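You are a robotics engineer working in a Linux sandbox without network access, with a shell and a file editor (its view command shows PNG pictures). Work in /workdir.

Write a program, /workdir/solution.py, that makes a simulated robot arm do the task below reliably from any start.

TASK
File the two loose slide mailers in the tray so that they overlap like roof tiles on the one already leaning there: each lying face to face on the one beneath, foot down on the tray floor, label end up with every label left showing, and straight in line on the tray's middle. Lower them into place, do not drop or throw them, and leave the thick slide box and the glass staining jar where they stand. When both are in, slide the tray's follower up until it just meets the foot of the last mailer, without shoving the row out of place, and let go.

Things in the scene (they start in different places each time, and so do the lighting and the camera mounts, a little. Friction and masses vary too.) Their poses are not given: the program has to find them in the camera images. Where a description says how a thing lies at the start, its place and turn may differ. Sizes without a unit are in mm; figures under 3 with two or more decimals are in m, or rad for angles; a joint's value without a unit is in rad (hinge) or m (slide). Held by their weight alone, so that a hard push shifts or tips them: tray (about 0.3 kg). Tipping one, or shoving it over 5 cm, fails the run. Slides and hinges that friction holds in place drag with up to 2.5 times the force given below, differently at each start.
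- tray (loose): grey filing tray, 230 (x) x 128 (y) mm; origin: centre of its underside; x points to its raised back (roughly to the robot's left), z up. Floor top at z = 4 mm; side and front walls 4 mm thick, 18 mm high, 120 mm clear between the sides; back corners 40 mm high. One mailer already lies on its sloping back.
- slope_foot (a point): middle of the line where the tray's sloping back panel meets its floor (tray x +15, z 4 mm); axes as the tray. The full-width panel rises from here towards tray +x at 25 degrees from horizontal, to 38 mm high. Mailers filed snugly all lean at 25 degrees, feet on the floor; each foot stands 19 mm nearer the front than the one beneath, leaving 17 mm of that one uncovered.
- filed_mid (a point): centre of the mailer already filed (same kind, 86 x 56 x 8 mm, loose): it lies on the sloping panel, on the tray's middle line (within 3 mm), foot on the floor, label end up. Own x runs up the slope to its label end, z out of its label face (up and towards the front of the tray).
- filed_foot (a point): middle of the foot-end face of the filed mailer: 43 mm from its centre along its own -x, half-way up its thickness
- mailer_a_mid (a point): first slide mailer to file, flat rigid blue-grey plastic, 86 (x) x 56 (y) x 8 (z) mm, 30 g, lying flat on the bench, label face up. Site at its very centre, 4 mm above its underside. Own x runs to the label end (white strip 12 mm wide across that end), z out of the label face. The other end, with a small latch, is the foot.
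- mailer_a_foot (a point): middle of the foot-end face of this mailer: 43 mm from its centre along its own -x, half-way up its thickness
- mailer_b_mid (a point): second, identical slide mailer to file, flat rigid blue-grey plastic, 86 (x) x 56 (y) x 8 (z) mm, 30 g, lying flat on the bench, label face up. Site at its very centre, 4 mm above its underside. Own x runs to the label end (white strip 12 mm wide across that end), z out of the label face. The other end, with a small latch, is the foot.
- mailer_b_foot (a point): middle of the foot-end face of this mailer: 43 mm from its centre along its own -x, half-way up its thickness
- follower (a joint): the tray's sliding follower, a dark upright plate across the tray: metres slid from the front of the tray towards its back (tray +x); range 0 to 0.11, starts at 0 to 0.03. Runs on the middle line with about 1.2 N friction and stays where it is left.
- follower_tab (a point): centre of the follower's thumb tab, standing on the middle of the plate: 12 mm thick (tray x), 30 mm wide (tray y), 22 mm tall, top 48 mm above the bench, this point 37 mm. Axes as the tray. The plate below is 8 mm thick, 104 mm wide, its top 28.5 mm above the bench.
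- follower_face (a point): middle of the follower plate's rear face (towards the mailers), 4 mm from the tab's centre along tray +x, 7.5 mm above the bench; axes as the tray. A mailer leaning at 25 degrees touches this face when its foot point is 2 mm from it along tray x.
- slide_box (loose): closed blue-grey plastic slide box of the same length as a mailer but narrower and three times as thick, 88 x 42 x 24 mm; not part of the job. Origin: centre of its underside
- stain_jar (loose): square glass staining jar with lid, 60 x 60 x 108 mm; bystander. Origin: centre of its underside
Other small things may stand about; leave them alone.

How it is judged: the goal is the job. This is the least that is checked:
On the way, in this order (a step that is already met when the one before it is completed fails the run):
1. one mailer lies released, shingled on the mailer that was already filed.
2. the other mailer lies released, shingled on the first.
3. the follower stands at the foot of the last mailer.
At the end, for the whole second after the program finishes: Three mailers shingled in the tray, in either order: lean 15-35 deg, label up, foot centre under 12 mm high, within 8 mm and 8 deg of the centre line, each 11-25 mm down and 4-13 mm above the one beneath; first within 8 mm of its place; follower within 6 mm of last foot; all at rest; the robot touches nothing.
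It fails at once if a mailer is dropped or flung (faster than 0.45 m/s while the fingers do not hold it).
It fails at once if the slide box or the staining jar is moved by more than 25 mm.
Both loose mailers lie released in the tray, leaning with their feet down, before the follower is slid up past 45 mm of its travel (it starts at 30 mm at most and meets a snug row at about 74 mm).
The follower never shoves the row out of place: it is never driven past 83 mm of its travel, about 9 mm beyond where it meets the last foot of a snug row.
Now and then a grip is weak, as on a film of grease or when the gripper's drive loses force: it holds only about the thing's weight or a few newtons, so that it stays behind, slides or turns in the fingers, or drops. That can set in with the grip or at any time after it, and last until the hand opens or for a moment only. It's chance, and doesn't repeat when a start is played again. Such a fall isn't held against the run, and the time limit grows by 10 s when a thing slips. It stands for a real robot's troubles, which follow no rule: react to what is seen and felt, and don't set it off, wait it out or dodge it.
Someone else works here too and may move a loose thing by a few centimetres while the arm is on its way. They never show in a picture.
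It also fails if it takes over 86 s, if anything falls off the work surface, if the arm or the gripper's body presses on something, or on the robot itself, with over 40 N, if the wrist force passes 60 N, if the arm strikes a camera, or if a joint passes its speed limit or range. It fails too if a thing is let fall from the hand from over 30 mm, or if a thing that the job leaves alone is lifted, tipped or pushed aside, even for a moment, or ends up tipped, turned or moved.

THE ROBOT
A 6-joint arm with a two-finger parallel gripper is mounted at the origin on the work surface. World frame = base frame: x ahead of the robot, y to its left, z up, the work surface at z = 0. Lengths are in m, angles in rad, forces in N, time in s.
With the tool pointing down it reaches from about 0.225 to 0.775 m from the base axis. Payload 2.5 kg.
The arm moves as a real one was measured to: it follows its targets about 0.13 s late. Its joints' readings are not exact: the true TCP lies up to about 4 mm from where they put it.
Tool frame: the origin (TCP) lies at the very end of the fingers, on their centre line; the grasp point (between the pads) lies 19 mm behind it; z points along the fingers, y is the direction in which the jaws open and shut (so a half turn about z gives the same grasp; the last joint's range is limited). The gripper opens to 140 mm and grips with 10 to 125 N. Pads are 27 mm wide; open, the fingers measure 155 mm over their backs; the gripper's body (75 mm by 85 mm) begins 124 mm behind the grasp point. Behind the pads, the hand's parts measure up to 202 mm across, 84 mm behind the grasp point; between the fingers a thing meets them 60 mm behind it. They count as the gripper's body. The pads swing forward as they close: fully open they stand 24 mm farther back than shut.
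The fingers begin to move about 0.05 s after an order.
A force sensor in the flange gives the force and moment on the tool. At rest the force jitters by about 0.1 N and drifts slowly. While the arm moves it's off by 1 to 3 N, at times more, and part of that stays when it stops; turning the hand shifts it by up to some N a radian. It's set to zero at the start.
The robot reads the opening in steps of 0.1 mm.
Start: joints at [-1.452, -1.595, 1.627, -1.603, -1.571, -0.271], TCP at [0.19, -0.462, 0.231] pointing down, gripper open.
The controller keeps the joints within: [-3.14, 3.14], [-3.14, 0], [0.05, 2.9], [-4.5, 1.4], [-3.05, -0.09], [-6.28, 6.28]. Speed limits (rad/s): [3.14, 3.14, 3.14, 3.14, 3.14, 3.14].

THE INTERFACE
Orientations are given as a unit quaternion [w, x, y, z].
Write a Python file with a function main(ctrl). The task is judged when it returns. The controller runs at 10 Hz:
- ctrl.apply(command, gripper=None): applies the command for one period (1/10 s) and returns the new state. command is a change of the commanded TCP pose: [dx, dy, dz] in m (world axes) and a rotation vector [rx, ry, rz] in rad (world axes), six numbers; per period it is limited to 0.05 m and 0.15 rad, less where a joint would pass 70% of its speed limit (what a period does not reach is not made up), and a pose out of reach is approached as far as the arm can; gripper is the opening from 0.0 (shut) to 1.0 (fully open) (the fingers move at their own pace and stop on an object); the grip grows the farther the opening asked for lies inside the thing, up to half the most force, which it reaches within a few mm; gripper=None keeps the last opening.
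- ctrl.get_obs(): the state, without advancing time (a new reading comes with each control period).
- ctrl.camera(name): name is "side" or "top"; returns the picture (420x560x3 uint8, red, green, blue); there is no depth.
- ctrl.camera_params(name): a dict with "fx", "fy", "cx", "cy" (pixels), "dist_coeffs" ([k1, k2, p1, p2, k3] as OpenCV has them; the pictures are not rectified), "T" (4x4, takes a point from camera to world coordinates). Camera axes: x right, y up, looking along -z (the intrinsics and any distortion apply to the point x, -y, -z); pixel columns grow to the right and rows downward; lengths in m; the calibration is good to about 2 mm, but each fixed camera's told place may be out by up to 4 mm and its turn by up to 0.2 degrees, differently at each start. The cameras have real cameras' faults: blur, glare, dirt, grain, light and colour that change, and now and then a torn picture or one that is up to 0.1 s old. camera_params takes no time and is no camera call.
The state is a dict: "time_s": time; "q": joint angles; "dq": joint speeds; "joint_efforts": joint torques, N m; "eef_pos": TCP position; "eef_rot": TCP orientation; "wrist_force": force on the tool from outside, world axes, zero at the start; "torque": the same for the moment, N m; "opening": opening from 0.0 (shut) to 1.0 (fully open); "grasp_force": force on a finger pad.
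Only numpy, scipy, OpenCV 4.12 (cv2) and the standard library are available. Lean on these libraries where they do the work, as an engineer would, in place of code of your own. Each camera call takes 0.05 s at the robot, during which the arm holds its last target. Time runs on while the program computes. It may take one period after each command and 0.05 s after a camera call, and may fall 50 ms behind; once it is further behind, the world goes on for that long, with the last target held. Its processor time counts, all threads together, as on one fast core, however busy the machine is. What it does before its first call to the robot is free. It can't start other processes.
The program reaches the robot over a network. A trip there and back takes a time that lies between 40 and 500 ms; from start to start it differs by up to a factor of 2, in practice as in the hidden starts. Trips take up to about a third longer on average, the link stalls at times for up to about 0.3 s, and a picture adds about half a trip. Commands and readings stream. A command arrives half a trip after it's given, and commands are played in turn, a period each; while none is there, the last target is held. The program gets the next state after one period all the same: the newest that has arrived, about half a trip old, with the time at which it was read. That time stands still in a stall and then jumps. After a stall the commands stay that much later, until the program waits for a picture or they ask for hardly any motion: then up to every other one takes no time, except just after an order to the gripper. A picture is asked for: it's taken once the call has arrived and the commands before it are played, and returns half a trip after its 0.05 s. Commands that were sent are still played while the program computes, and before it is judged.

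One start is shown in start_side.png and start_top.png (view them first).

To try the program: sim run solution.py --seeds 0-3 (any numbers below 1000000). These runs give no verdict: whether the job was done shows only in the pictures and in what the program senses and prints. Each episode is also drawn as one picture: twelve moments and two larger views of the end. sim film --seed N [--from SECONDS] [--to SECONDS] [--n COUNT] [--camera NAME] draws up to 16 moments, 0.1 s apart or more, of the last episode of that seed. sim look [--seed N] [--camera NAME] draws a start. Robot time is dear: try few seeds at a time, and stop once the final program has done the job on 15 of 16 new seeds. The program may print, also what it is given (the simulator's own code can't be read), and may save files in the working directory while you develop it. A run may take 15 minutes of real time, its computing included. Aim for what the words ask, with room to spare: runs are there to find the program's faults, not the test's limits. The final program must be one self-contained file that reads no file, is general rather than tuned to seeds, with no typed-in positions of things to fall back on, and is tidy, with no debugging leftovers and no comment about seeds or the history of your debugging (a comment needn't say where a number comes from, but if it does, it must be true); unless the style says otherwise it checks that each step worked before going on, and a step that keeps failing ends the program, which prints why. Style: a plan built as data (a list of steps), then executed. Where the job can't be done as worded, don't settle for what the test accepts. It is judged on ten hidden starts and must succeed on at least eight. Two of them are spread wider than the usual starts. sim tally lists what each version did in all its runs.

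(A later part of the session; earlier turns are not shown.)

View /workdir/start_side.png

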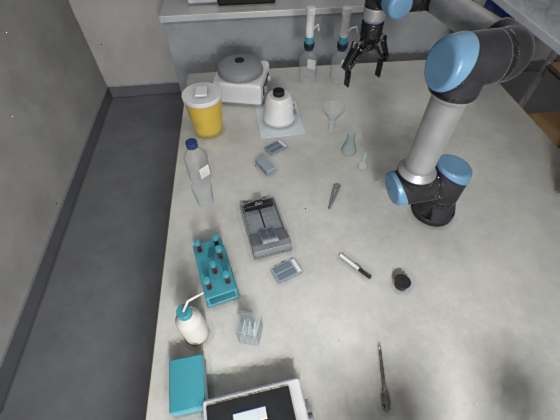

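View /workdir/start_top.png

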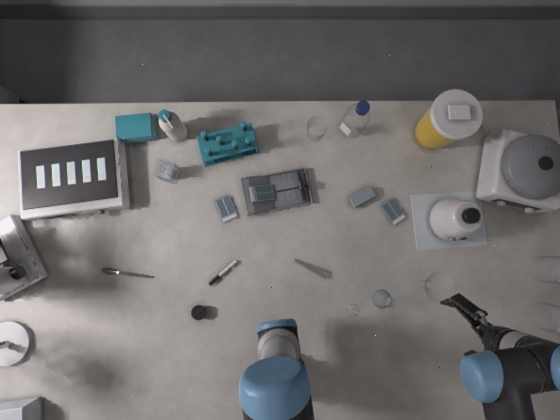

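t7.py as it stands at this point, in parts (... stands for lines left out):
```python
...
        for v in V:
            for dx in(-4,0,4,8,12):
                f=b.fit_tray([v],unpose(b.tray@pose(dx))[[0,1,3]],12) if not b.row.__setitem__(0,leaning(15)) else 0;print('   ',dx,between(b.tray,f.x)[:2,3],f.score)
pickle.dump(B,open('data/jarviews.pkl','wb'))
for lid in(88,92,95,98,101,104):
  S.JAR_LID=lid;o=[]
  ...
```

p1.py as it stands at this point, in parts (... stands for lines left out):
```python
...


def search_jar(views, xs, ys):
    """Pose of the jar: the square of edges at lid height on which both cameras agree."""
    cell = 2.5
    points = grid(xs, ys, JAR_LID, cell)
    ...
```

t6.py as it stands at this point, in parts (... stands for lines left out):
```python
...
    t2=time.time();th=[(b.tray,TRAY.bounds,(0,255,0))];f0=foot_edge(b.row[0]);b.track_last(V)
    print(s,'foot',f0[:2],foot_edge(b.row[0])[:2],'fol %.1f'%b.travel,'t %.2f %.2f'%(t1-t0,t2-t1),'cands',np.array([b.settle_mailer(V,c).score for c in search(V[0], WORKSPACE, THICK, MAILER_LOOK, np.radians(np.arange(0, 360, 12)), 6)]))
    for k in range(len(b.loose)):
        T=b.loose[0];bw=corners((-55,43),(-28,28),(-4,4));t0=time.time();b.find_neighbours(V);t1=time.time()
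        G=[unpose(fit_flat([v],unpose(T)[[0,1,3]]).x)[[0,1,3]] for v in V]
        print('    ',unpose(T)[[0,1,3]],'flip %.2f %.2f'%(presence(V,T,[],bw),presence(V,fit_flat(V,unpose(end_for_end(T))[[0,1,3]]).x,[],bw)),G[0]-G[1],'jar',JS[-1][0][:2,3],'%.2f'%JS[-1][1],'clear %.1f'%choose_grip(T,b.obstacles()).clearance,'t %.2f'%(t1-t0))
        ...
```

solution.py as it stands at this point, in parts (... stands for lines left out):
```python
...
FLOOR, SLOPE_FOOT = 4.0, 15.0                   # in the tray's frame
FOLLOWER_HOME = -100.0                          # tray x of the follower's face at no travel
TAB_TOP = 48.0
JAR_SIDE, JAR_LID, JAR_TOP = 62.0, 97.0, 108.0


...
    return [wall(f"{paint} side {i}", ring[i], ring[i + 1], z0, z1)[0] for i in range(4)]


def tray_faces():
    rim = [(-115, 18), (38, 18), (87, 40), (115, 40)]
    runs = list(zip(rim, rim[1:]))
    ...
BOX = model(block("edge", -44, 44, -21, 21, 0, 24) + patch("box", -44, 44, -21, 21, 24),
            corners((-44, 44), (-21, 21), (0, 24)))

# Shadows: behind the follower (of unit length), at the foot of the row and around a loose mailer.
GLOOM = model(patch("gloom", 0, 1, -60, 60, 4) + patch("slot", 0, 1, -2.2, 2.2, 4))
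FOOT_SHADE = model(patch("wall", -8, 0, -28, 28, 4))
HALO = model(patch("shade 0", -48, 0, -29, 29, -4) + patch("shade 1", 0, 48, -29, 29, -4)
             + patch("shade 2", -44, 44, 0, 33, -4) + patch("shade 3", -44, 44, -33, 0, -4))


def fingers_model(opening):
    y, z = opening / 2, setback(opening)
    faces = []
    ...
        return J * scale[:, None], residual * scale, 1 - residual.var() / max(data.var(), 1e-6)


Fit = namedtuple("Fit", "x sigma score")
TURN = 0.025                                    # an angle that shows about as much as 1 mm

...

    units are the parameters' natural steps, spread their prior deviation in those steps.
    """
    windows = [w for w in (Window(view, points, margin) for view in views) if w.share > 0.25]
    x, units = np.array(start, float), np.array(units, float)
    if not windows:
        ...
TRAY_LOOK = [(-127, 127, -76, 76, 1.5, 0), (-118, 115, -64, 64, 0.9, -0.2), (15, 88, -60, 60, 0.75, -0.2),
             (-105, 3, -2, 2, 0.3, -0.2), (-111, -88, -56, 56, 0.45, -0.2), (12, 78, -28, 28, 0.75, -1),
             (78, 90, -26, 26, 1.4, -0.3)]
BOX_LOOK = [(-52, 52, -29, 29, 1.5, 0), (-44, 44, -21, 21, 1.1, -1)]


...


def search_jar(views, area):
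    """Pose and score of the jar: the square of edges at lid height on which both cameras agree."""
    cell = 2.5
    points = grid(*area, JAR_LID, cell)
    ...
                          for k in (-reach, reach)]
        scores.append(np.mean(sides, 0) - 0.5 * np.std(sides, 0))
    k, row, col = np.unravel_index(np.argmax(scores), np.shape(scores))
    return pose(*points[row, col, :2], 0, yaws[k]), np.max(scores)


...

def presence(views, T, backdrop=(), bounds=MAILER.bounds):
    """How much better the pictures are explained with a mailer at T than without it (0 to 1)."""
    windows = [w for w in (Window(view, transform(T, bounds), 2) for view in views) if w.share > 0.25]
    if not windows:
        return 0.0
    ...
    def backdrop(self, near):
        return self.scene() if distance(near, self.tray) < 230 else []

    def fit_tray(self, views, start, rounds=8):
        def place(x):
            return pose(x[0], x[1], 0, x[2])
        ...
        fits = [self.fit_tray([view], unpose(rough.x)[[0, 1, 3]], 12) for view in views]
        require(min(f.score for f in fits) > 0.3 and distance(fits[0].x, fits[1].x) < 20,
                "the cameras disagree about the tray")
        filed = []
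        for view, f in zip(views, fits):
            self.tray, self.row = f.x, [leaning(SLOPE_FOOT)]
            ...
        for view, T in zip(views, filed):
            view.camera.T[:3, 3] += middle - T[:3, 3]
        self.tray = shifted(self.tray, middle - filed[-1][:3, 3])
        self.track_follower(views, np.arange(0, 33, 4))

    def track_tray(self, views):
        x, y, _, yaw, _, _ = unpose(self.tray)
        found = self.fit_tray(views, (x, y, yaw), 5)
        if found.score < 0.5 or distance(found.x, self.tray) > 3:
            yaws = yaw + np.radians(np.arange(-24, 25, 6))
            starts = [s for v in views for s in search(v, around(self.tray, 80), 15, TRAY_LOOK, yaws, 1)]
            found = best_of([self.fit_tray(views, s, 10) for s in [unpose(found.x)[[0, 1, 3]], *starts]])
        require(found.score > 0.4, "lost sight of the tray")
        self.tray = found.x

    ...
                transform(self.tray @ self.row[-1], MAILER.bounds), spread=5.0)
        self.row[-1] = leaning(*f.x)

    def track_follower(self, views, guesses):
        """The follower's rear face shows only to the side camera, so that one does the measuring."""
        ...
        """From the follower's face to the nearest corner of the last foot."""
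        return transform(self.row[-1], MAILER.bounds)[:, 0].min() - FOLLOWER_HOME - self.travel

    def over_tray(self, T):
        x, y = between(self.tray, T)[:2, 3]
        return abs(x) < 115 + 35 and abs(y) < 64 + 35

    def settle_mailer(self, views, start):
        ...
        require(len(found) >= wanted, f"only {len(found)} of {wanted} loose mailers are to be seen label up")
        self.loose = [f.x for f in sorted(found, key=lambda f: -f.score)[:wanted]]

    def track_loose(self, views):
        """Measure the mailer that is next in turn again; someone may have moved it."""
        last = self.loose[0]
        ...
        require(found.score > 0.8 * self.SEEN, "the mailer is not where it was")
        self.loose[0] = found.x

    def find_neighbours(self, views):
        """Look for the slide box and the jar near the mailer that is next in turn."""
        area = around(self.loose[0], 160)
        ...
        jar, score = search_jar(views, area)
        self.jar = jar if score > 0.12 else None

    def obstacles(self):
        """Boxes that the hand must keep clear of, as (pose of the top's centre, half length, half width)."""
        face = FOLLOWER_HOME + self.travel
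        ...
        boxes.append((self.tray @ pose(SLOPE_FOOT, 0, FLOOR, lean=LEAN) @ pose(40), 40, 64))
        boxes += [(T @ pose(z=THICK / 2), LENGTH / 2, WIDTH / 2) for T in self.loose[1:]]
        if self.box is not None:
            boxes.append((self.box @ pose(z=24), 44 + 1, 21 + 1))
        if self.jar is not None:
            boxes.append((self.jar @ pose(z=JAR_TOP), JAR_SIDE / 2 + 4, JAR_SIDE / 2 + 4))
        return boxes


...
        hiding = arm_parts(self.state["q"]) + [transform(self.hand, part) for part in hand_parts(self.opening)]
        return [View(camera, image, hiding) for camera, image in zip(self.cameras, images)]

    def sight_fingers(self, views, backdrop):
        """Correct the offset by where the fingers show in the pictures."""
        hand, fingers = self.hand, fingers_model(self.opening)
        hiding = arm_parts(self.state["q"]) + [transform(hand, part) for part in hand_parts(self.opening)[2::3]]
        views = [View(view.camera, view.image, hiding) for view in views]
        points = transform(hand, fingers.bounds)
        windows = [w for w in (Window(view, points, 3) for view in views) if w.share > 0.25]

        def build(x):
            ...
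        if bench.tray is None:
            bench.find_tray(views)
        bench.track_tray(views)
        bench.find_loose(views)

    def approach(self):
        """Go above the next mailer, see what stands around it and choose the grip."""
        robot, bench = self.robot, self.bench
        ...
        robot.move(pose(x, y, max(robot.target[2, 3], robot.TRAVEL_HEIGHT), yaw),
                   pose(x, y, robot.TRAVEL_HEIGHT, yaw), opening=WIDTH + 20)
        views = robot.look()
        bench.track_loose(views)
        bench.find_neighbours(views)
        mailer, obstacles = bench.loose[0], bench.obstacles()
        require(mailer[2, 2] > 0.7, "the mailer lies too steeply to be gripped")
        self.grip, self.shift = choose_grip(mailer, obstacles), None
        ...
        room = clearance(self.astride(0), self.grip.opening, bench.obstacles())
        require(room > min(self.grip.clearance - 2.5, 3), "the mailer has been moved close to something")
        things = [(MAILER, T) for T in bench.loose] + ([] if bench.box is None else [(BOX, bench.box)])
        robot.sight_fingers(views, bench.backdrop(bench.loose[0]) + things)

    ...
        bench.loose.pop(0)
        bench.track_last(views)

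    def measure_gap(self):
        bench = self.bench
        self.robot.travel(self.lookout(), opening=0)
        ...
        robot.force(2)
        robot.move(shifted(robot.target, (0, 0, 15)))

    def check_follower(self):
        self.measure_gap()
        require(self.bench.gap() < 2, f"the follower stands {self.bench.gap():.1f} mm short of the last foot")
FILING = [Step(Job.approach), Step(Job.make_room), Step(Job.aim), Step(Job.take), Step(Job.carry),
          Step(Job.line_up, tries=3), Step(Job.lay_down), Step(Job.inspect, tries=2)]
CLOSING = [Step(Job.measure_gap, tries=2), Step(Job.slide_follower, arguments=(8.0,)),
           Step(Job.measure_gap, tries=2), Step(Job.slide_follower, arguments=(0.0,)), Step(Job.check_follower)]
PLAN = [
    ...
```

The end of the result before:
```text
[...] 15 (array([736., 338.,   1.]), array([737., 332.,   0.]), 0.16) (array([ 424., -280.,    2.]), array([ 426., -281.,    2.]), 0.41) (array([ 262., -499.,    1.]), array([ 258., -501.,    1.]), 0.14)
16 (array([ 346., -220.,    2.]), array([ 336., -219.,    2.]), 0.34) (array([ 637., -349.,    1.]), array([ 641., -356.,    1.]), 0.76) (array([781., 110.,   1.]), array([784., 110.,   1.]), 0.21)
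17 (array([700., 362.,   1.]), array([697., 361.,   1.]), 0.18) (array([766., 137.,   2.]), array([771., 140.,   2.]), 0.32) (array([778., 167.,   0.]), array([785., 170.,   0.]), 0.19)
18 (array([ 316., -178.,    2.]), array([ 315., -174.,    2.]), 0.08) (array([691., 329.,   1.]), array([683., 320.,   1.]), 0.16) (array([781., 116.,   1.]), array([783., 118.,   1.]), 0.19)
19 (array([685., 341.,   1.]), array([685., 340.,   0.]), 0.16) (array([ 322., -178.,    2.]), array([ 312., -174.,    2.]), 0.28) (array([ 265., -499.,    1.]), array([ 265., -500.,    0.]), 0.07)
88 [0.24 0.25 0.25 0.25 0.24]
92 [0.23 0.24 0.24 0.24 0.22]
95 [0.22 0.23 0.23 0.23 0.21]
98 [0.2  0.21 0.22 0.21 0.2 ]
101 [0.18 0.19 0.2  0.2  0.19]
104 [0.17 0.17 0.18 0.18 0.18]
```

```bash
cd /workdir; cat > t8.py <<'E'
from t6 import *
B=pickle.load(open('data/jarviews.pkl','rb'))
J={0:(677,405),1:(688,398),7:(622,384),14:(659,349),18:(691,334),19:(674,343),3:(717,305)}
for lid in(78,82,85,88,90,92):
  S.JAR_LID=lid;S.JAR_SIDE=60;print(lid,np.mean([search_jar(B[s],around(pose(*c),80))[1] for s,c in J.items()]))
S.JAR_LID=89
LOOK=[(-64,64,-41,41,1.5,0),(-48,48,-25,25,1.1,-.4),(-44,44,-21,21,1.1,-1)]
BH=model(patch("shade 0", -58, 0, -22, 22, 0) + patch("shade 1", 0, 58, -22, 22, 0)+ patch("shade 2", -45, 45, 0, 35, 0) + patch("shade 3", -45, 45, -35, 0, 0))
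ims=[]
for s in range(20):
    V=views(s);b=Bench();b.find_tray(V);b.track_tray(V);b.find_loose(V)
    known = [transform(b.tray, TRAY.bounds * 1.05)] + [transform(T, MAILER.bounds * 1.1) for T in b.loose]
    W=[v.without(known) for v in V];pl=lambda x:pose(x[0],x[1],0,x[2])
    C=[c for c in search(V[0],WORKSPACE,20,LOOK,np.radians(np.arange(0,180,15)),8) if all(distance(pl(c),T)>45 for T in b.loose) and np.any(np.abs(between(b.tray,pl(c))[:2,3])>[125,75])][:3]
    F=[fit(W,lambda x:[(BH,pl(x)),(BOX,pl(x))],c,(1,1,TURN),transform(pl(c),BOX.bounds),rounds=12) for c in C]
    W=[v.without([transform(pl(best_of(F).x),BOX.bounds*1.15)]) for v in W];j,js=search_jar(W,WORKSPACE)
    print(s,*[(c[:2].round(0).tolist(),(f.x-c).round(1).tolist(),round(float(f.score),2)) for c,f in zip(C,F)],j[:2,3],round(js,2))
    ims.append(draw(V[0],[(pl(best_of(F).x),BOX.bounds,(255,0,0)),(j,corners((-31,31),(-31,31),(0,90)),(0,255,255))])[150:440,180:680])
cv2.imwrite('z1.png',vis.tile(ims,4))
E
python3 t8.py
```

View /workdir/z1.png

```text
78 0.24440263
82 0.2582628
85 0.25470158
88 0.24983859
90 0.24618411
92 0.23890162
0 ([691.0, 401.0], [3.6, 0.8, 0.1], 0.16) ([463.0, 347.0], [1.6, 2.4, 0.0], 0.65) ([328.0, -157.0], [5.5, -3.0, 0.1], 0.23) [677.5 407.5] 0.3
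1 ([439.0, -319.0], [2.4, -1.2, -0.1], 0.63) ([697.0, 413.0], [2.1, 2.5, -0.1], 0.07) ([259.0, -496.0], [-0.4, -0.8, 0.2], 0.09) [705.  407.5] 0.41
2 ([409.0, 305.0], [2.2, 4.5, 0.0], 0.53) ([694.0, 383.0], [-2.4, 1.4, 0.0], 0.08) ([784.0, 89.0], [-0.2, 2.8, -0.1], 0.22) [685. 375.] 0.24
3 ([418.0, -307.0], [-0.5, 3.0, -0.0], 0.59) ([724.0, 317.0], [-2.1, 5.0, 0.1], 0.09) ([349.0, -148.0], [-9.7, 0.9, -0.1], 0.36) [720. 305.] 0.24
4 ([649.0, -274.0], [2.7, 3.9, 0.0], 0.54) ([715.0, 290.0], [-1.8, 1.1, 0.0], 0.1) ([778.0, 98.0], [0.3, 3.5, -0.1], 0.24) [705.  287.5] 0.19
5 ([649.0, -283.0], [5.5, 2.1, 0.1], 0.83) ([691.0, 347.0], [-3.5, -7.1, -0.0], 0.23) ([265.0, -502.0], [-3.6, -5.8, 0.1], 0.11) [692.5 357.5] 0.22
6 ([502.0, 251.0], [-0.5, 3.3, -0.1], 0.36) ([625.0, 350.0], [0.2, -2.8, 0.0], 0.09) ([787.0, 131.0], [7.9, 2.5, 0.1], 0.43) [615. 345.] 0.27
7 ([469.0, -340.0], [2.1, 3.8, 0.0], 0.62) ([631.0, 392.0], [4.0, 3.5, 0.0], 0.08) ([625.0, 353.0], [-4.7, -4.4, -0.0], 0.22) [625.  387.5] 0.4
8 ([463.0, -328.0], [0.4, 1.2, -0.0], 0.55) ([754.0, 185.0], [2.1, -2.2, 0.1], 0.44) ([472.0, -367.0], [-4.6, 16.9, -0.1], 0.53) [627.5 305. ] 0.18
9 ([427.0, 287.0], [5.3, 5.1, 0.1], 0.44) ([250.0, -331.0], [3.6, 2.0, 0.1], 0.16) ([700.0, 386.0], [1.6, -9.7, 0.0], 0.15) [700.  387.5] 0.23
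10 ([433.0, -313.0], [3.9, 8.5, 0.2], 0.56) ([673.0, 356.0], [1.1, -4.5, 0.0], 0.09) ([325.0, -106.0], [-4.8, 6.7, -0.2], 0.3) [662.5 357.5] 0.31
11 ([484.0, 287.0], [-2.2, 4.7, -0.1], 0.36) ([781.0, 80.0], [-1.2, 4.6, -0.0], 0.35) ([760.0, 113.0], [2.5, 0.5, -0.0], 0.51) [657.5 360. ] 0.25
12 ([649.0, -298.0], [5.1, -0.8, 0.0], 0.63) ([307.0, -208.0], [-9.4, 0.2, 0.2], 0.34) ([697.0, 371.0], [-4.4, -1.1, 0.0], 0.24) [727.5 392.5] 0.43
13 ([460.0, 329.0], [-1.6, 5.7, 0.1], 0.47) ([685.0, 374.0], [-13.3, -6.9, 0.2], 0.21) ([250.0, -337.0], [-0.8, -0.6, -0.1], 0.17) [662.5 380. ] 0.27
14 ([475.0, -277.0], [1.9, 1.9, 0.1], 0.71) ([679.0, 347.0], [-10.0, -6.2, 0.2], 0.18) ([757.0, 68.0], [1.7, 4.4, -0.0], 0.4) [657.5 347.5] 0.25
15 ([421.0, -283.0], [6.3, 2.4, 0.1], 0.62) ([739.0, 338.0], [-3.4, -3.7, -0.0], 0.23) ([787.0, 83.0], [-0.9, -2.8, 0.0], 0.14) [732.5 340. ] 0.23
16 ([634.0, -358.0], [6.2, 0.9, -0.1], 0.79) ([634.0, 377.0], [-1.6, 5.3, -0.1], 0.11) ([784.0, 113.0], [0.5, -3.4, 0.0], 0.25) [635. 370.] 0.36
17 ([451.0, -280.0], [-1.6, 4.8, -0.1], 0.41) ([700.0, 365.0], [3.4, 0.2, 0.1], 0.17) ([769.0, 137.0], [1.2, 3.0, 0.1], 0.46) [690. 360.] 0.25
18 ([478.0, -304.0], [6.7, 2.7, -0.0], 0.51) ([784.0, 116.0], [-0.6, 2.4, 0.0], 0.29) ([316.0, -175.0], [3.6, 0.3, 0.0], 0.13) [695.  332.5] 0.2
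19 ([427.0, -304.0], [2.5, 6.5, 0.1], 0.65) ([685.0, 341.0], [1.0, -0.5, -0.1], 0.19) ([250.0, -334.0], [-2.2, -2.9, 0.2], 0.17) [677.5 342.5] 0.33
```

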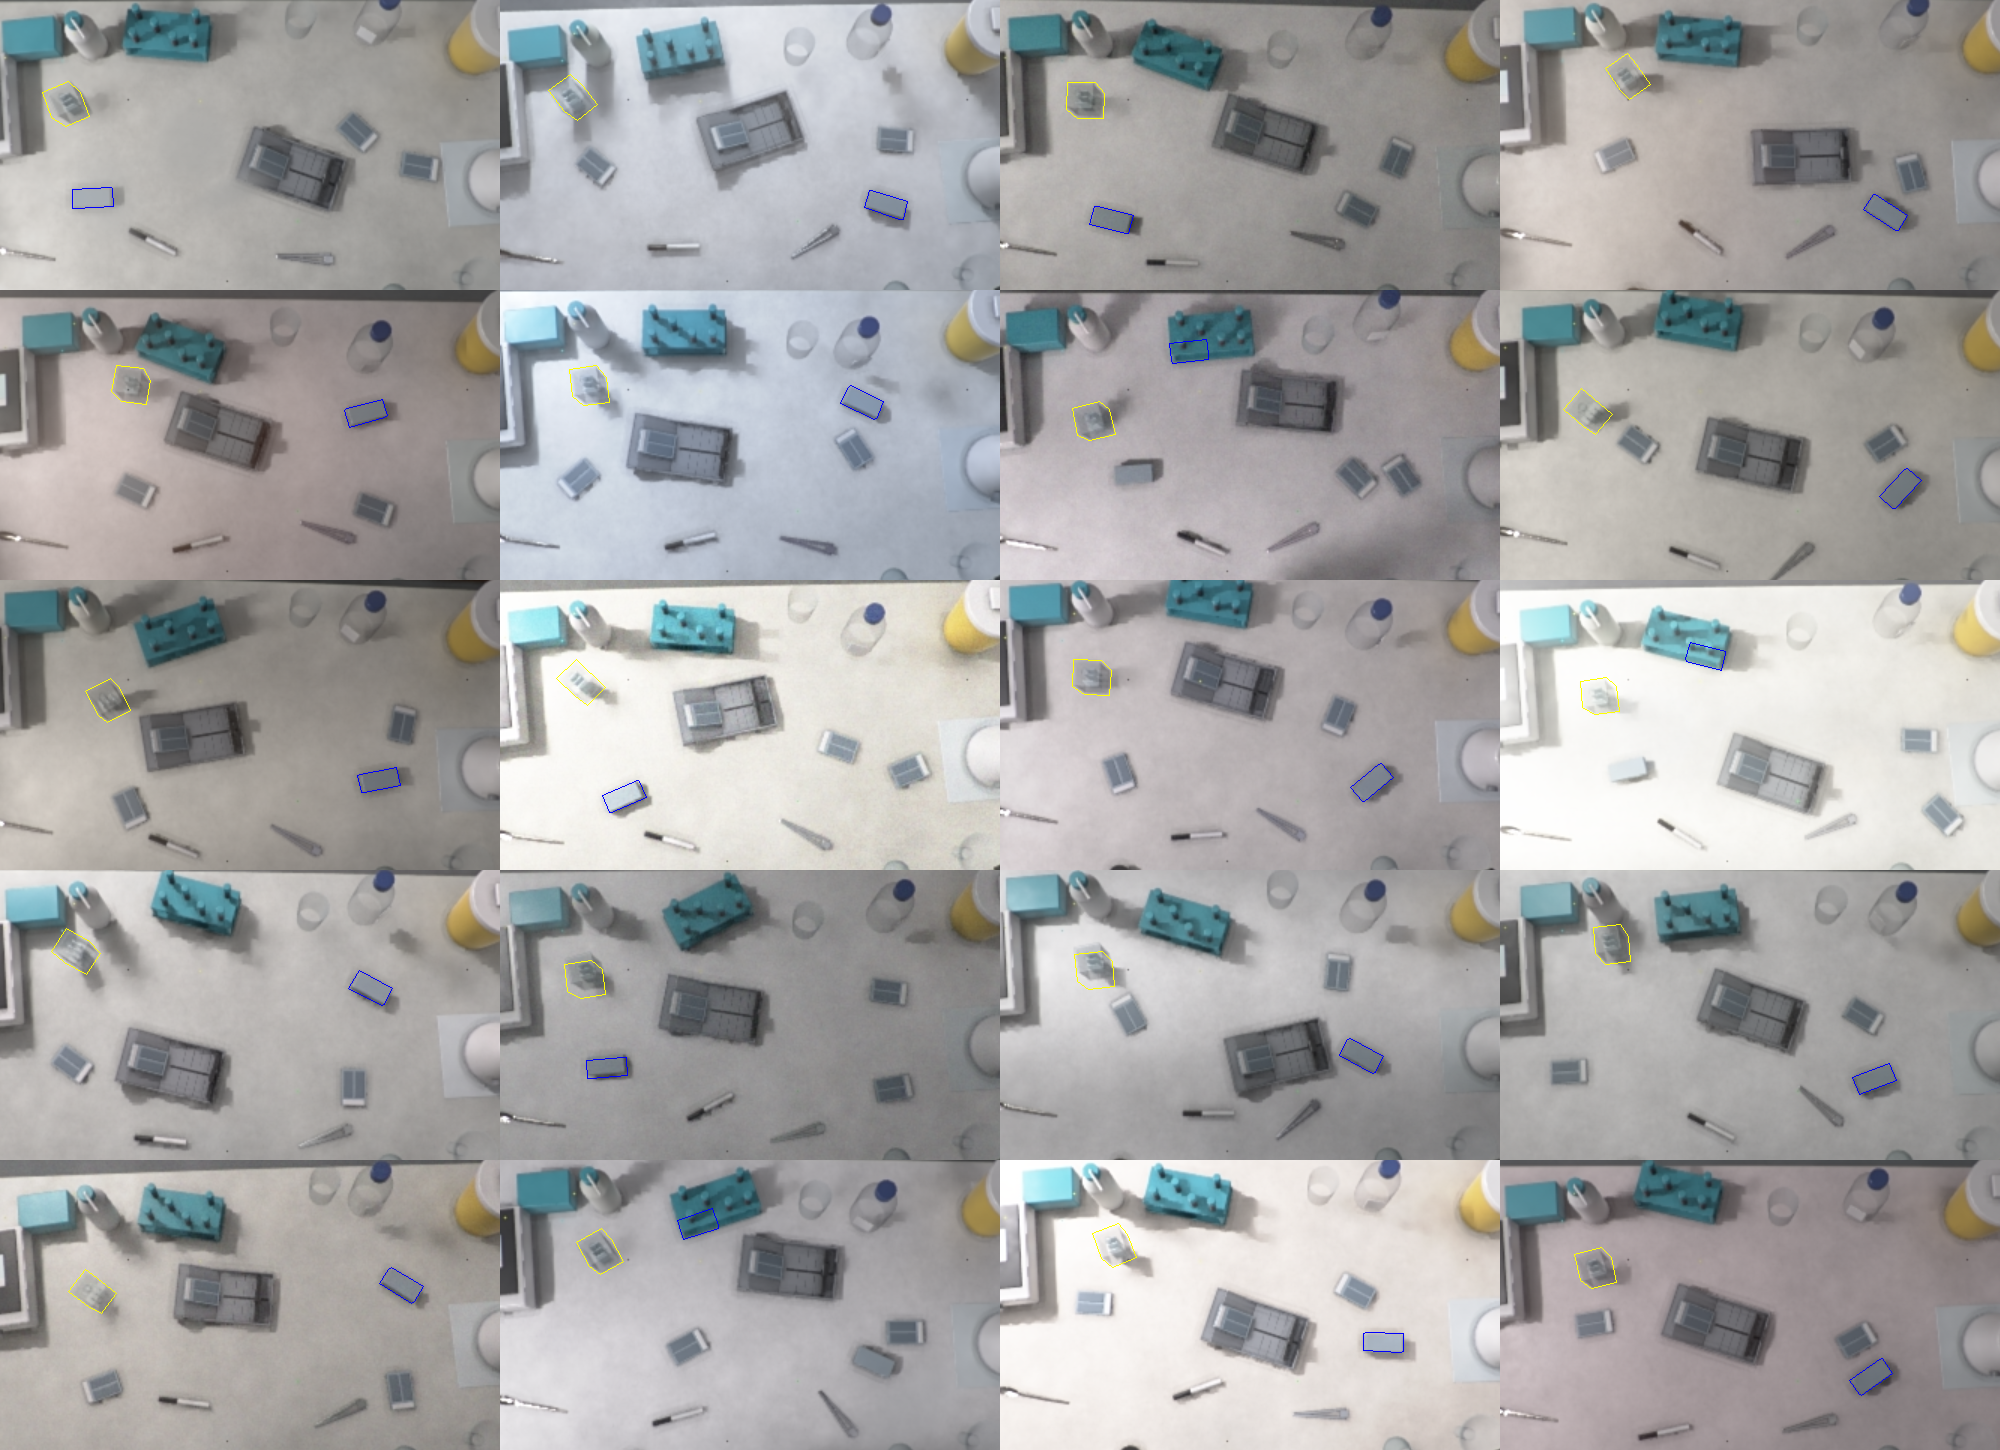

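```bash
cd /workdir; cat > ed.py <<'E'
class Ed:
    def __init__(s):s.t=open('solution.py').read()
    def rep(s,a,b):
        assert s.t.count(a)==1,(s.t.count(a),a);s.t=s.t.replace(a,b)
    def cut(s,a,b,new):
        i=s.t.index(a);j=s.t.index(b,i) if b else len(s.t);s.t=s.t[:i]+new+s.t[j:]
    def save(s):open('solution.py','w').write(s.t)
E
python3 - <<'E'
from ed import *
e=Ed()
e.rep('62.0, 97.0, 108.0','60.0, 87.0, 108.0')
e.rep('BOX_LOOK = [(-52, 52, -29, 29, 1.5, 0), (','BOX_LOOK = [(-64, 64, -41, 41, 1.5, 0), (-48, 48, -25, 25, 1.1, -0.4), (')
e.cut('HALO = model','def fingers_model','HALO, BOX_HALO = halo(44, 29, 4, -4), halo(45, 22, 13, 0)\n\n\n')
e.rep('and around a loose mailer.','and around loose things.')
e.rep('def tray_faces():','''def halo(a, b, reach, z):
    return model(patch("shade 0", -a - reach, 0, -b, b, z) + patch("shade 1", 0, a + reach, -b, b, z)
                 + patch("shade 2", -a, a, 0, b + reach, z) + patch("shade 3", -a, a, -b - reach, 0, z))


def tray_faces():''')
e.rep('Pose and score of the jar','Pose of the jar');e.rep('yaws[k]), np.max(scores)','yaws[k])')
e.cut('    def find_neighbours','    def obstacles','''    def known_bodies(self):
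        return [transform(self.tray, TRAY.bounds * 1.05)] + [transform(T, MAILER.bounds * 1.1) for T in self.loose]

    def find_box(self, views, searched, area):
        def place(x):
            return pose(x[0], x[1], 0, x[2])
        views = [view.without(self.known_bodies()) for view in views]
        for start in search(searched, area, 20, BOX_LOOK, np.radians(np.arange(0, 180, 15)), 8):
            T = place(start)
            if not self.over_tray(T, 10) and all(distance(T, mailer) > 45 for mailer in self.loose):
                self.box = place(fit(views, lambda x: [(BOX_HALO, place(x)), (BOX, place(x))], start,
                                     (1, 1, TURN), transform(T, BOX.bounds)).x)
                return

    def find_bystanders(self, views):
        self.find_box(views, views[0], WORKSPACE)
        known = self.known_bodies() + ([] if self.box is None else [transform(self.box, BOX.bounds * 1.15)])
        self.jar = search_jar([view.without(known) for view in views], WORKSPACE)

''')
e.cut('        if self.jar is not None:','        return boxes','        boxes.append((self.jar @ pose(z=JAR_TOP), JAR_SIDE / 2 + 7, JAR_SIDE / 2 + 7))\n')
e.rep('44 + 1, 21 + 1','44 + 2, 21 + 2')
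e.rep('def over_tray(self, T):','def over_tray(self, T, margin=35):');e.rep('115 + 35 and abs(y) < 64 + 35','115 + margin and abs(y) < 64 + margin')
e.rep('        bench.find_neighbours(views)\n','')
e.rep('        bench.find_loose(views)\n','        bench.find_loose(views)\n        bench.find_bystanders(views)\n')
e.cut('    def fit_tray','        filed = []','''    def fit_tray(self, views, T, rounds):
        def place(x):
            return T @ pose(x[0], x[1], 0, x[2])
        f = fit(views, lambda x: self.scene(place(x)), np.zeros(3), (1, 1, 0.01), transform(T, TRAY.bounds),
                rounds=rounds)
        return f._replace(x=place(f.x))

    def catch_tray(self, views, start):
        """Fit the tray from a rough (x, y, yaw). Shadows mislead along its length, so try several starts."""
        T = pose(*start[:2], 0, start[2])
        T = self.fit_tray(views, T, 3).x
        windows = windows_on(views, transform(T, TRAY.bounds), 2)
        T = min((T @ pose(x) for x in range(-10, 11, 2)), key=lambda P: sum(w.misfit(self.scene(P)) for w in windows))
        return self.fit_tray(views, T, 6)

    def find_tray(self, views):
        """First sight of the tray. Each camera is then shifted so that both see the filed mailer alike."""
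        starts = search(views[0], WORKSPACE, 15, TRAY_LOOK, np.radians(np.arange(36, 145, 6)), 2)
        rough = best_of([self.fit_tray(views[:1], pose(x, y, 0, yaw), 3) for x, y, yaw in starts])
        require(rough.score > 0.25, "the tray is not to be seen")
        fits = [self.catch_tray([view], unpose(rough.x)[[0, 1, 3]]) for view in views]
        require(min(f.score for f in fits) > 0.3 and distance(fits[0].x, fits[1].x) < 20,
                "the cameras disagree about the tray")
''')
e.cut('        x, y, _, yaw, _, _ = unpose(self.tray)','        require(found.score > 0.4, "lost','''        found = self.fit_tray(views, self.tray, 4)
        if found.score < 0.5 or distance(found.x, self.tray) > 3:
            yaws = unpose(self.tray)[3] + np.radians(np.arange(-24, 25, 6))
            starts = [s for v in views for s in search(v, around(self.tray, 80), 15, TRAY_LOOK, yaws, 1)]
            found = best_of([self.catch_tray(views, s) for s in [unpose(found.x)[[0, 1, 3]], *starts]])
''')
e.rep('Fit = namedtuple','''def windows_on(views, points, margin):
    """A window in each view in which enough of the place is visible."""
    return [w for w in (Window(view, points, margin) for view in views) if w.share > 0.25]


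Fit = namedtuple''')
e.rep('windows = [w for w in (Window(view, points, margin) for view in views) if w.share > 0.25]','windows = windows_on(views, points, margin)')
e.rep('[w for w in (Window(view, transform(T, bounds), 2) for view in views) if w.share > 0.25]','windows_on(views, transform(T, bounds), 2)')
e.rep('[w for w in (Window(view, points, 3) for view in views) if w.share > 0.25]','windows_on(views, points, 3)')
e.save()
E
cat > wrap.txt <<'E'


# ---- development logging
import pickle, copy, sys
np.set_printoptions(suppress=True, precision=2, linewidth=220)
_L = {'shots': [], 'ticks': [], 'notes': []}
def _u(T):
    x = unpose(T); x[3:] = np.degrees(x[3:]); return x.round(1)
def _note(s): _L['notes'].append(s)
_rs, _look, _tick, _fit, _pres, _feel, _main, _sj = run_step, Robot.look, Robot.tick, fit, presence, Robot.feel_down, main, Robot.set_jaws
def fit(*a, **k):
    f = _fit(*a, **k); n = sys._getframe(1).f_code.co_name
    if n in ('sight_fingers', 'track_follower') or sys._getframe(2).f_code.co_name in ('track_tray', 'line_up', 'inspect'):
        x = f.x.copy(); x[3 if len(x) == 6 else 2:] *= 57.3; _note(f'{n[-4:]}{x.round(1)}@{f.score:.2f}')
    return f
def presence(*a, **k):
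    p = _pres(*a, **k)
    if sys._getframe(1).f_code.co_name in ('track_loose', 'line_up', 'inspect', 'measure_gap'): _note(f'P{p:.2f}')
    return p
def look(self, *a):
    v = _look(self, *a); j = _L['job']
    _L['shots'].append(dict(step=_L['step'], state=self.state, hand=self.hand, cams=copy.deepcopy([w.camera.__dict__ for w in v]), im=[np.uint8(w.image + .5) for w in v], bench=copy.deepcopy(j.bench.__dict__), grip=j.grip and tuple(j.grip)))
    return v
def tick(self, *a, **k):
    try: _tick(self, *a, **k)
    finally: _L['ticks'].append((_L['step'], self.state, self.commanded))
def feel(self, *a, **k):
    s = self.target; r = _feel(self, *a, **k); _note(f'feel {r} {s[2,3]-self.target[2,3]-a[1]:+.1f}'); return r
def sj(self, o):
    _sj(self, o); _note(f"jaw {self.opening:.1f}/{self.state['grasp_force']:.0f}N")
Robot.look, Robot.tick, Robot.feel_down, Robot.set_jaws = look, tick, feel, sj
def run_step(job, step):
    n = _L['step'] = step.action.__name__; _L['job'] = job; _L['notes'] = []; b = job.bench; old = list(b.loose)
    try: _rs(job, step)
    finally:
        x = ''
        if n == 'survey' and b.loose: x = f'tray{_u(b.tray)[[0,1,3]]} foot{foot_edge(b.row[0])[:2]} fol {b.travel:.1f} ' + ' '.join(str(_u(T)) for T in b.loose)
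        if n in ('approach', 'aim') and job.grip: x = f'moved {min(distance(b.loose[0], T) for T in old):.1f} open {job.grip.opening} dx {job.grip.hand[0,3]:.0f} clear {job.grip.clearance:.1f} shift {job.shift}'
        if n in ('take', 'line_up'): x = f'off{job.robot.offset}'
        if n in ('inspect', 'measure_gap', 'check_follower'): x = f'feet {np.array([foot_edge(T)[0] for T in b.row])} y {np.array([T[1,3] for T in b.row])} yaw {_u(b.row[-1])[3]} fol {b.travel:.1f} gap {b.gap():.1f}'
        if x or _L['notes'] or n == 'carry': print(f"{job.robot.state['time_s']:5.1f} {n}: {x} |", *_L['notes'])
def main(ctrl):
    k = '%06d' % int(abs(np.array(ctrl.camera_params('top')['T']).sum()) * 1e7 % 1e6); print('key', k)
    try: _main(ctrl)
    finally: _L.pop('job'); pickle.dump(_L, open(f'data/r_{k}.pkl', 'wb'))
E
cat > go.sh <<'E'
#!/bin/bash
cd /workdir; cat solution.py wrap.txt $2 > dev.py; sim run dev.py --seeds $1 > last.log; cat last.log >> all.log
python3 - <<'P'
import re,os
t=open('last.log').read()
for s,k in re.findall(r'seed (\d+): .*?key (\d+)',t,re.S):
    if os.path.exists(f'data/r_{k}.pkl'):os.rename(f'data/r_{k}.pkl',f'data/run{s}.pkl')
P
grep -v -E "printed:|key " last.log | sed -E 's/ +/ /g; s/\(forces smoothed.*limit\)//'
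E
chmod +x go.sh; sed -i 's/b.find_neighbours(V)/b.find_bystanders(V)/; s/,.jar.,JS\[-1\]\[0\]\[:2,3\],.%.2f.%JS\[-1\]\[1\]//' t6.py; python3 t6.py | grep foot | cut -c1-70; ./go.sh 0-1
```

```text
0 foot [13.96  1.12] [14.66  1.49] fol 19.9 t 0.77 0.42 cands [ 0.81  
1 foot [15.34 -0.12] [15.26 -0.77] fol 14.0 t 0.84 0.33 cands [ 0.6   
2 foot [14.94  0.42] [15.69  0.58] fol 1.9 t 1.06 0.29 cands [0.77 0.7
3 foot [16.18 -0.11] [15.9  -0.63] fol 4.4 t 0.74 0.31 cands [ 0.7   0
4 foot [22.37 -0.76] [22.4  -1.06] fol 13.6 t 0.81 0.37 cands [0.78 0.
5 foot [14.46 -1.2 ] [15.4  -1.23] fol 1.4 t 1.00 0.36 cands [ 0.76  0
6 foot [15.87  0.66] [16.07  0.63] fol 10.3 t 0.91 0.39 cands [ 0.71  
7 foot [14.18  1.8 ] [14.65  2.29] fol 22.2 t 0.83 0.25 cands [ 0.74  
8 foot [15.49 -0.69] [15.31 -0.84] fol 12.3 t 0.79 0.32 cands [0.82 0.
9 foot [14.75  2.36] [15.18  2.39] fol 27.1 t 0.85 0.25 cands [ 0.72  
10 foot [14.4  -2.84] [15.07 -2.63] fol 23.9 t 0.67 0.24 cands [ 0.7  
11 foot [14.51  1.87] [14.98  2.18] fol 2.4 t 0.62 0.24 cands [0.85 0.
12 foot [14.52 -0.97] [15.24 -1.47] fol 2.4 t 0.76 0.24 cands [ 0.59  
13 foot [14.97  1.9 ] [15.73  2.24] fol -0.7 t 0.68 0.23 cands [0.84 0
14 foot [14.5   1.23] [15.1   0.49] fol 20.1 t 0.87 0.35 cands [ 0.75 
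15 foot [15.28 -1.77] [15.66 -2.34] fol 11.4 t 0.96 0.38 cands [0.77 0
16 foot [12.71 -3.36] [13.5  -3.18] fol 21.3 t 1.15 0.45 cands [ 0.81 
17 foot [13.86 -0.68] [14.44 -0.95] fol 16.1 t 1.15 0.44 cands [ 0.8  
18 foot [13.52 -0.13] [14.47 -0.2 ] fol 16.3 t 0.65 0.24 cands [ 0.68 
19 foot [14.8  0.5] [14.87  0.78] fol 14.9 t 0.94 0.30 cands [ 0.76  0
seed 0: ran (46.91 s, 2.36 s of it while the program computed)
 peaks : {'wrist_N': 8.17, 'joint_speed': 0.35}
 0.4 survey: tray[ 528.9 -105.9 70.9] foot[13.95 1.09] fol 20.0 [ 534.9 -408.7 4. -101.4 -0. 0. ] [ 618.5 -266.4 4. -134.5 -0. 0. ] | ower[20.]@0.86 tray[-0.7 -0.1 -0.2]@0.70
 3.8 approach: moved 0.4 open 76.0 dx 0 clear 91.7 shift None | P0.78
 5.1 aim: moved 0.3 open 76.0 dx 0 clear 91.7 shift None | P0.79 gers[-2.4 0.8]@0.86
 8.9 s, take: the fingers did not close on the mailer
 8.9 take: off[-2.39 0.82 -2.73] | feel True -2.7 jaw 52.2/61N jaw 67.8/0N
 12.1 survey: tray[ 528.9 -106. 70.8] foot[13.95 1.09] fol 20.0 [ 534.8 -408.8 4. -101.3 -0. 0. ] [ 618.5 -266.4 4. -134.5 -0. 0. ] | tray[-0. -0. -0.]@0.70
 15.3 approach: moved 0.3 open 76.0 dx 0 clear 91.8 shift None | P0.78
 16.5 aim: moved 0.7 open 76.0 dx 0 clear 91.8 shift None | P0.78 gers[ 0.3 -1.2]@0.86
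 21.1 s, take: the fingers did not close on the mailer
 21.1 take: off[-2.09 -0.42 -2.78] | feel True -0.0 jaw 52.2/61N jaw 67.8/0N
 24.2 survey: tray[ 528.9 -105.9 70.8] foot[13.95 1.09] fol 20.0 [ 534.1 -408.7 4. -101.4 -0. 0. ] [ 618.5 -266.4 4. -134.5 -0. 0. ] | tray[ 0. 0. -0.]@0.70
 27.4 approach: moved 0.3 open 76.0 dx 0 clear 91.9 shift None | P0.79
 28.7 aim: moved 0.5 open 76.0 dx 0 clear 91.9 shift None | P0.79 gers[-0.1 -0.1]@0.86
 33.5 s, take: the fingers did not close on the mailer
 33.5 take: off[-2.16 -0.51 -2.76] | feel True +0.0 jaw 52.2/61N jaw 67.9/0N
 36.7 survey: tray[ 528.9 -105.9 70.8] foot[13.95 1.09] fol 20.0 [ 533.6 -408.6 4. -101.4 -0. 0. ] [ 618.4 -266.4 4. -134.5 -0. 0. ] | tray[ 0. 0. -0.]@0.70
 39.8 approach: moved 0.4 open 76.0 dx 0 clear 91.9 shift None | P0.81
 41.1 aim: moved 0.4 open 76.0 dx 0 clear 91.9 shift None | P0.80 gers[-0.1 -0.5]@0.86
 45.6 s, take: the fingers did not close on the mailer
 45.6 take: off[-2.28 -1.03 -2.74] | feel True +0.0 jaw 52.2/61N jaw 67.8/0N
 Stopped: could not file the first mailer, because the fingers did not close on the mailer.
seed 1: ran (47.09 s, 2.16 s of it while the program computed)
 peaks : {'wrist_N': 7.84, 'joint_speed': 0.34}
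 0.4 survey: tray[626.7 -7.2 107.8] foot[15.41 -0.03] fol 14.1 [ 596.6 -353.9 4. -95.4 -0. 0. ] [ 548.2 363.2 4. -129.3 -0. 0. ] | ower[14.1]@0.85 tray[0.1 0.4 0.1]@0.79
 3.9 approach: moved 1.6 open 76.0 dx 0 clear 73.6 shift None | P0.65
 5.1 aim: moved 0.2 open 76.0 dx 0 clear 73.6 shift None | P0.68 gers[-5. 3.8]@0.85
 8.9 s, take: the fingers did not close on the mailer
 8.9 take: off[-4.97 3.85 -2.88] | feel True -2.9 jaw 52.2/61N jaw 67.8/0N
 12.2 survey: tray[626.6 -7.2 107.8] foot[15.41 -0.03] fol 14.1 [ 595.9 -353.9 4. -95. -0. 0. ] [ 548.2 363.2 4. -129.3 -0. 0. ] | tray[0. 0. 0.]@0.79
 15.5 approach: moved 1.8 open 76.0 dx 0 clear 73.1 shift None | P0.66
 16.7 aim: moved 0.8 open 76.0 dx 0 clear 73.1 shift None | P0.64 gers[-0.1 -3.9]@0.86
 21.2 s, take: the fingers did not close on the mailer
 21.2 take: off[-5.11 -0.03 -2.82] | feel True +0.1 jaw 52.2/61N jaw 67.8/0N
 24.5 survey: tray[626.6 -7.2 107.8] foot[15.41 -0.03] fol 14.1 [ 595.1 -354.3 4. -94.5 -0. 0. ] [ 548.2 363.2 4. -129.3 -0. 0. ] | tray[ 0. -0. -0.]@0.79
 27.7 approach: moved 1.6 open 76.0 dx 0 clear 72.6 shift None | P0.68
 28.9 aim: moved 0.7 open 76.0 dx 0 clear 72.6 shift None | P0.65 gers[0.2 1.3]@0.85
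 33.4 s, take: the fingers did not close on the mailer
 33.4 take: off[-4.89 1.22 -2.86] | feel True -0.0 jaw 52.2/61N jaw 67.8/0N
 36.7 survey: tray[626.7 -7.2 107.8] foot[15.41 -0.03] fol 14.1 [ 594.1 -354.5 4. -94.3 -0. 0. ] [ 548.2 363.1 4. -129.3 -0. 0. ] | tray[-0. -0. -0.]@0.79
 40.0 approach: moved 1.5 open 76.0 dx 0 clear 72.0 shift None | P0.72
 41.2 aim: moved 0.5 open 76.0 dx 0 clear 72.0 shift None | P0.70 gers[ 0. -0.8]@0.86
 45.8 s, take: the fingers did not close on the mailer
 45.8 take: off[-4.88 0.43 -2.85] | feel True +0.0 jaw 52.2/61N jaw 67.8/0N
 Stopped: could not file the first mailer, because the fingers did not close on the mailer.
seed 0 drawn, picture: /workdir/pics/film_23_0.png
seed 1 drawn, picture: /workdir/pics/film_23_1.png
2 run
```

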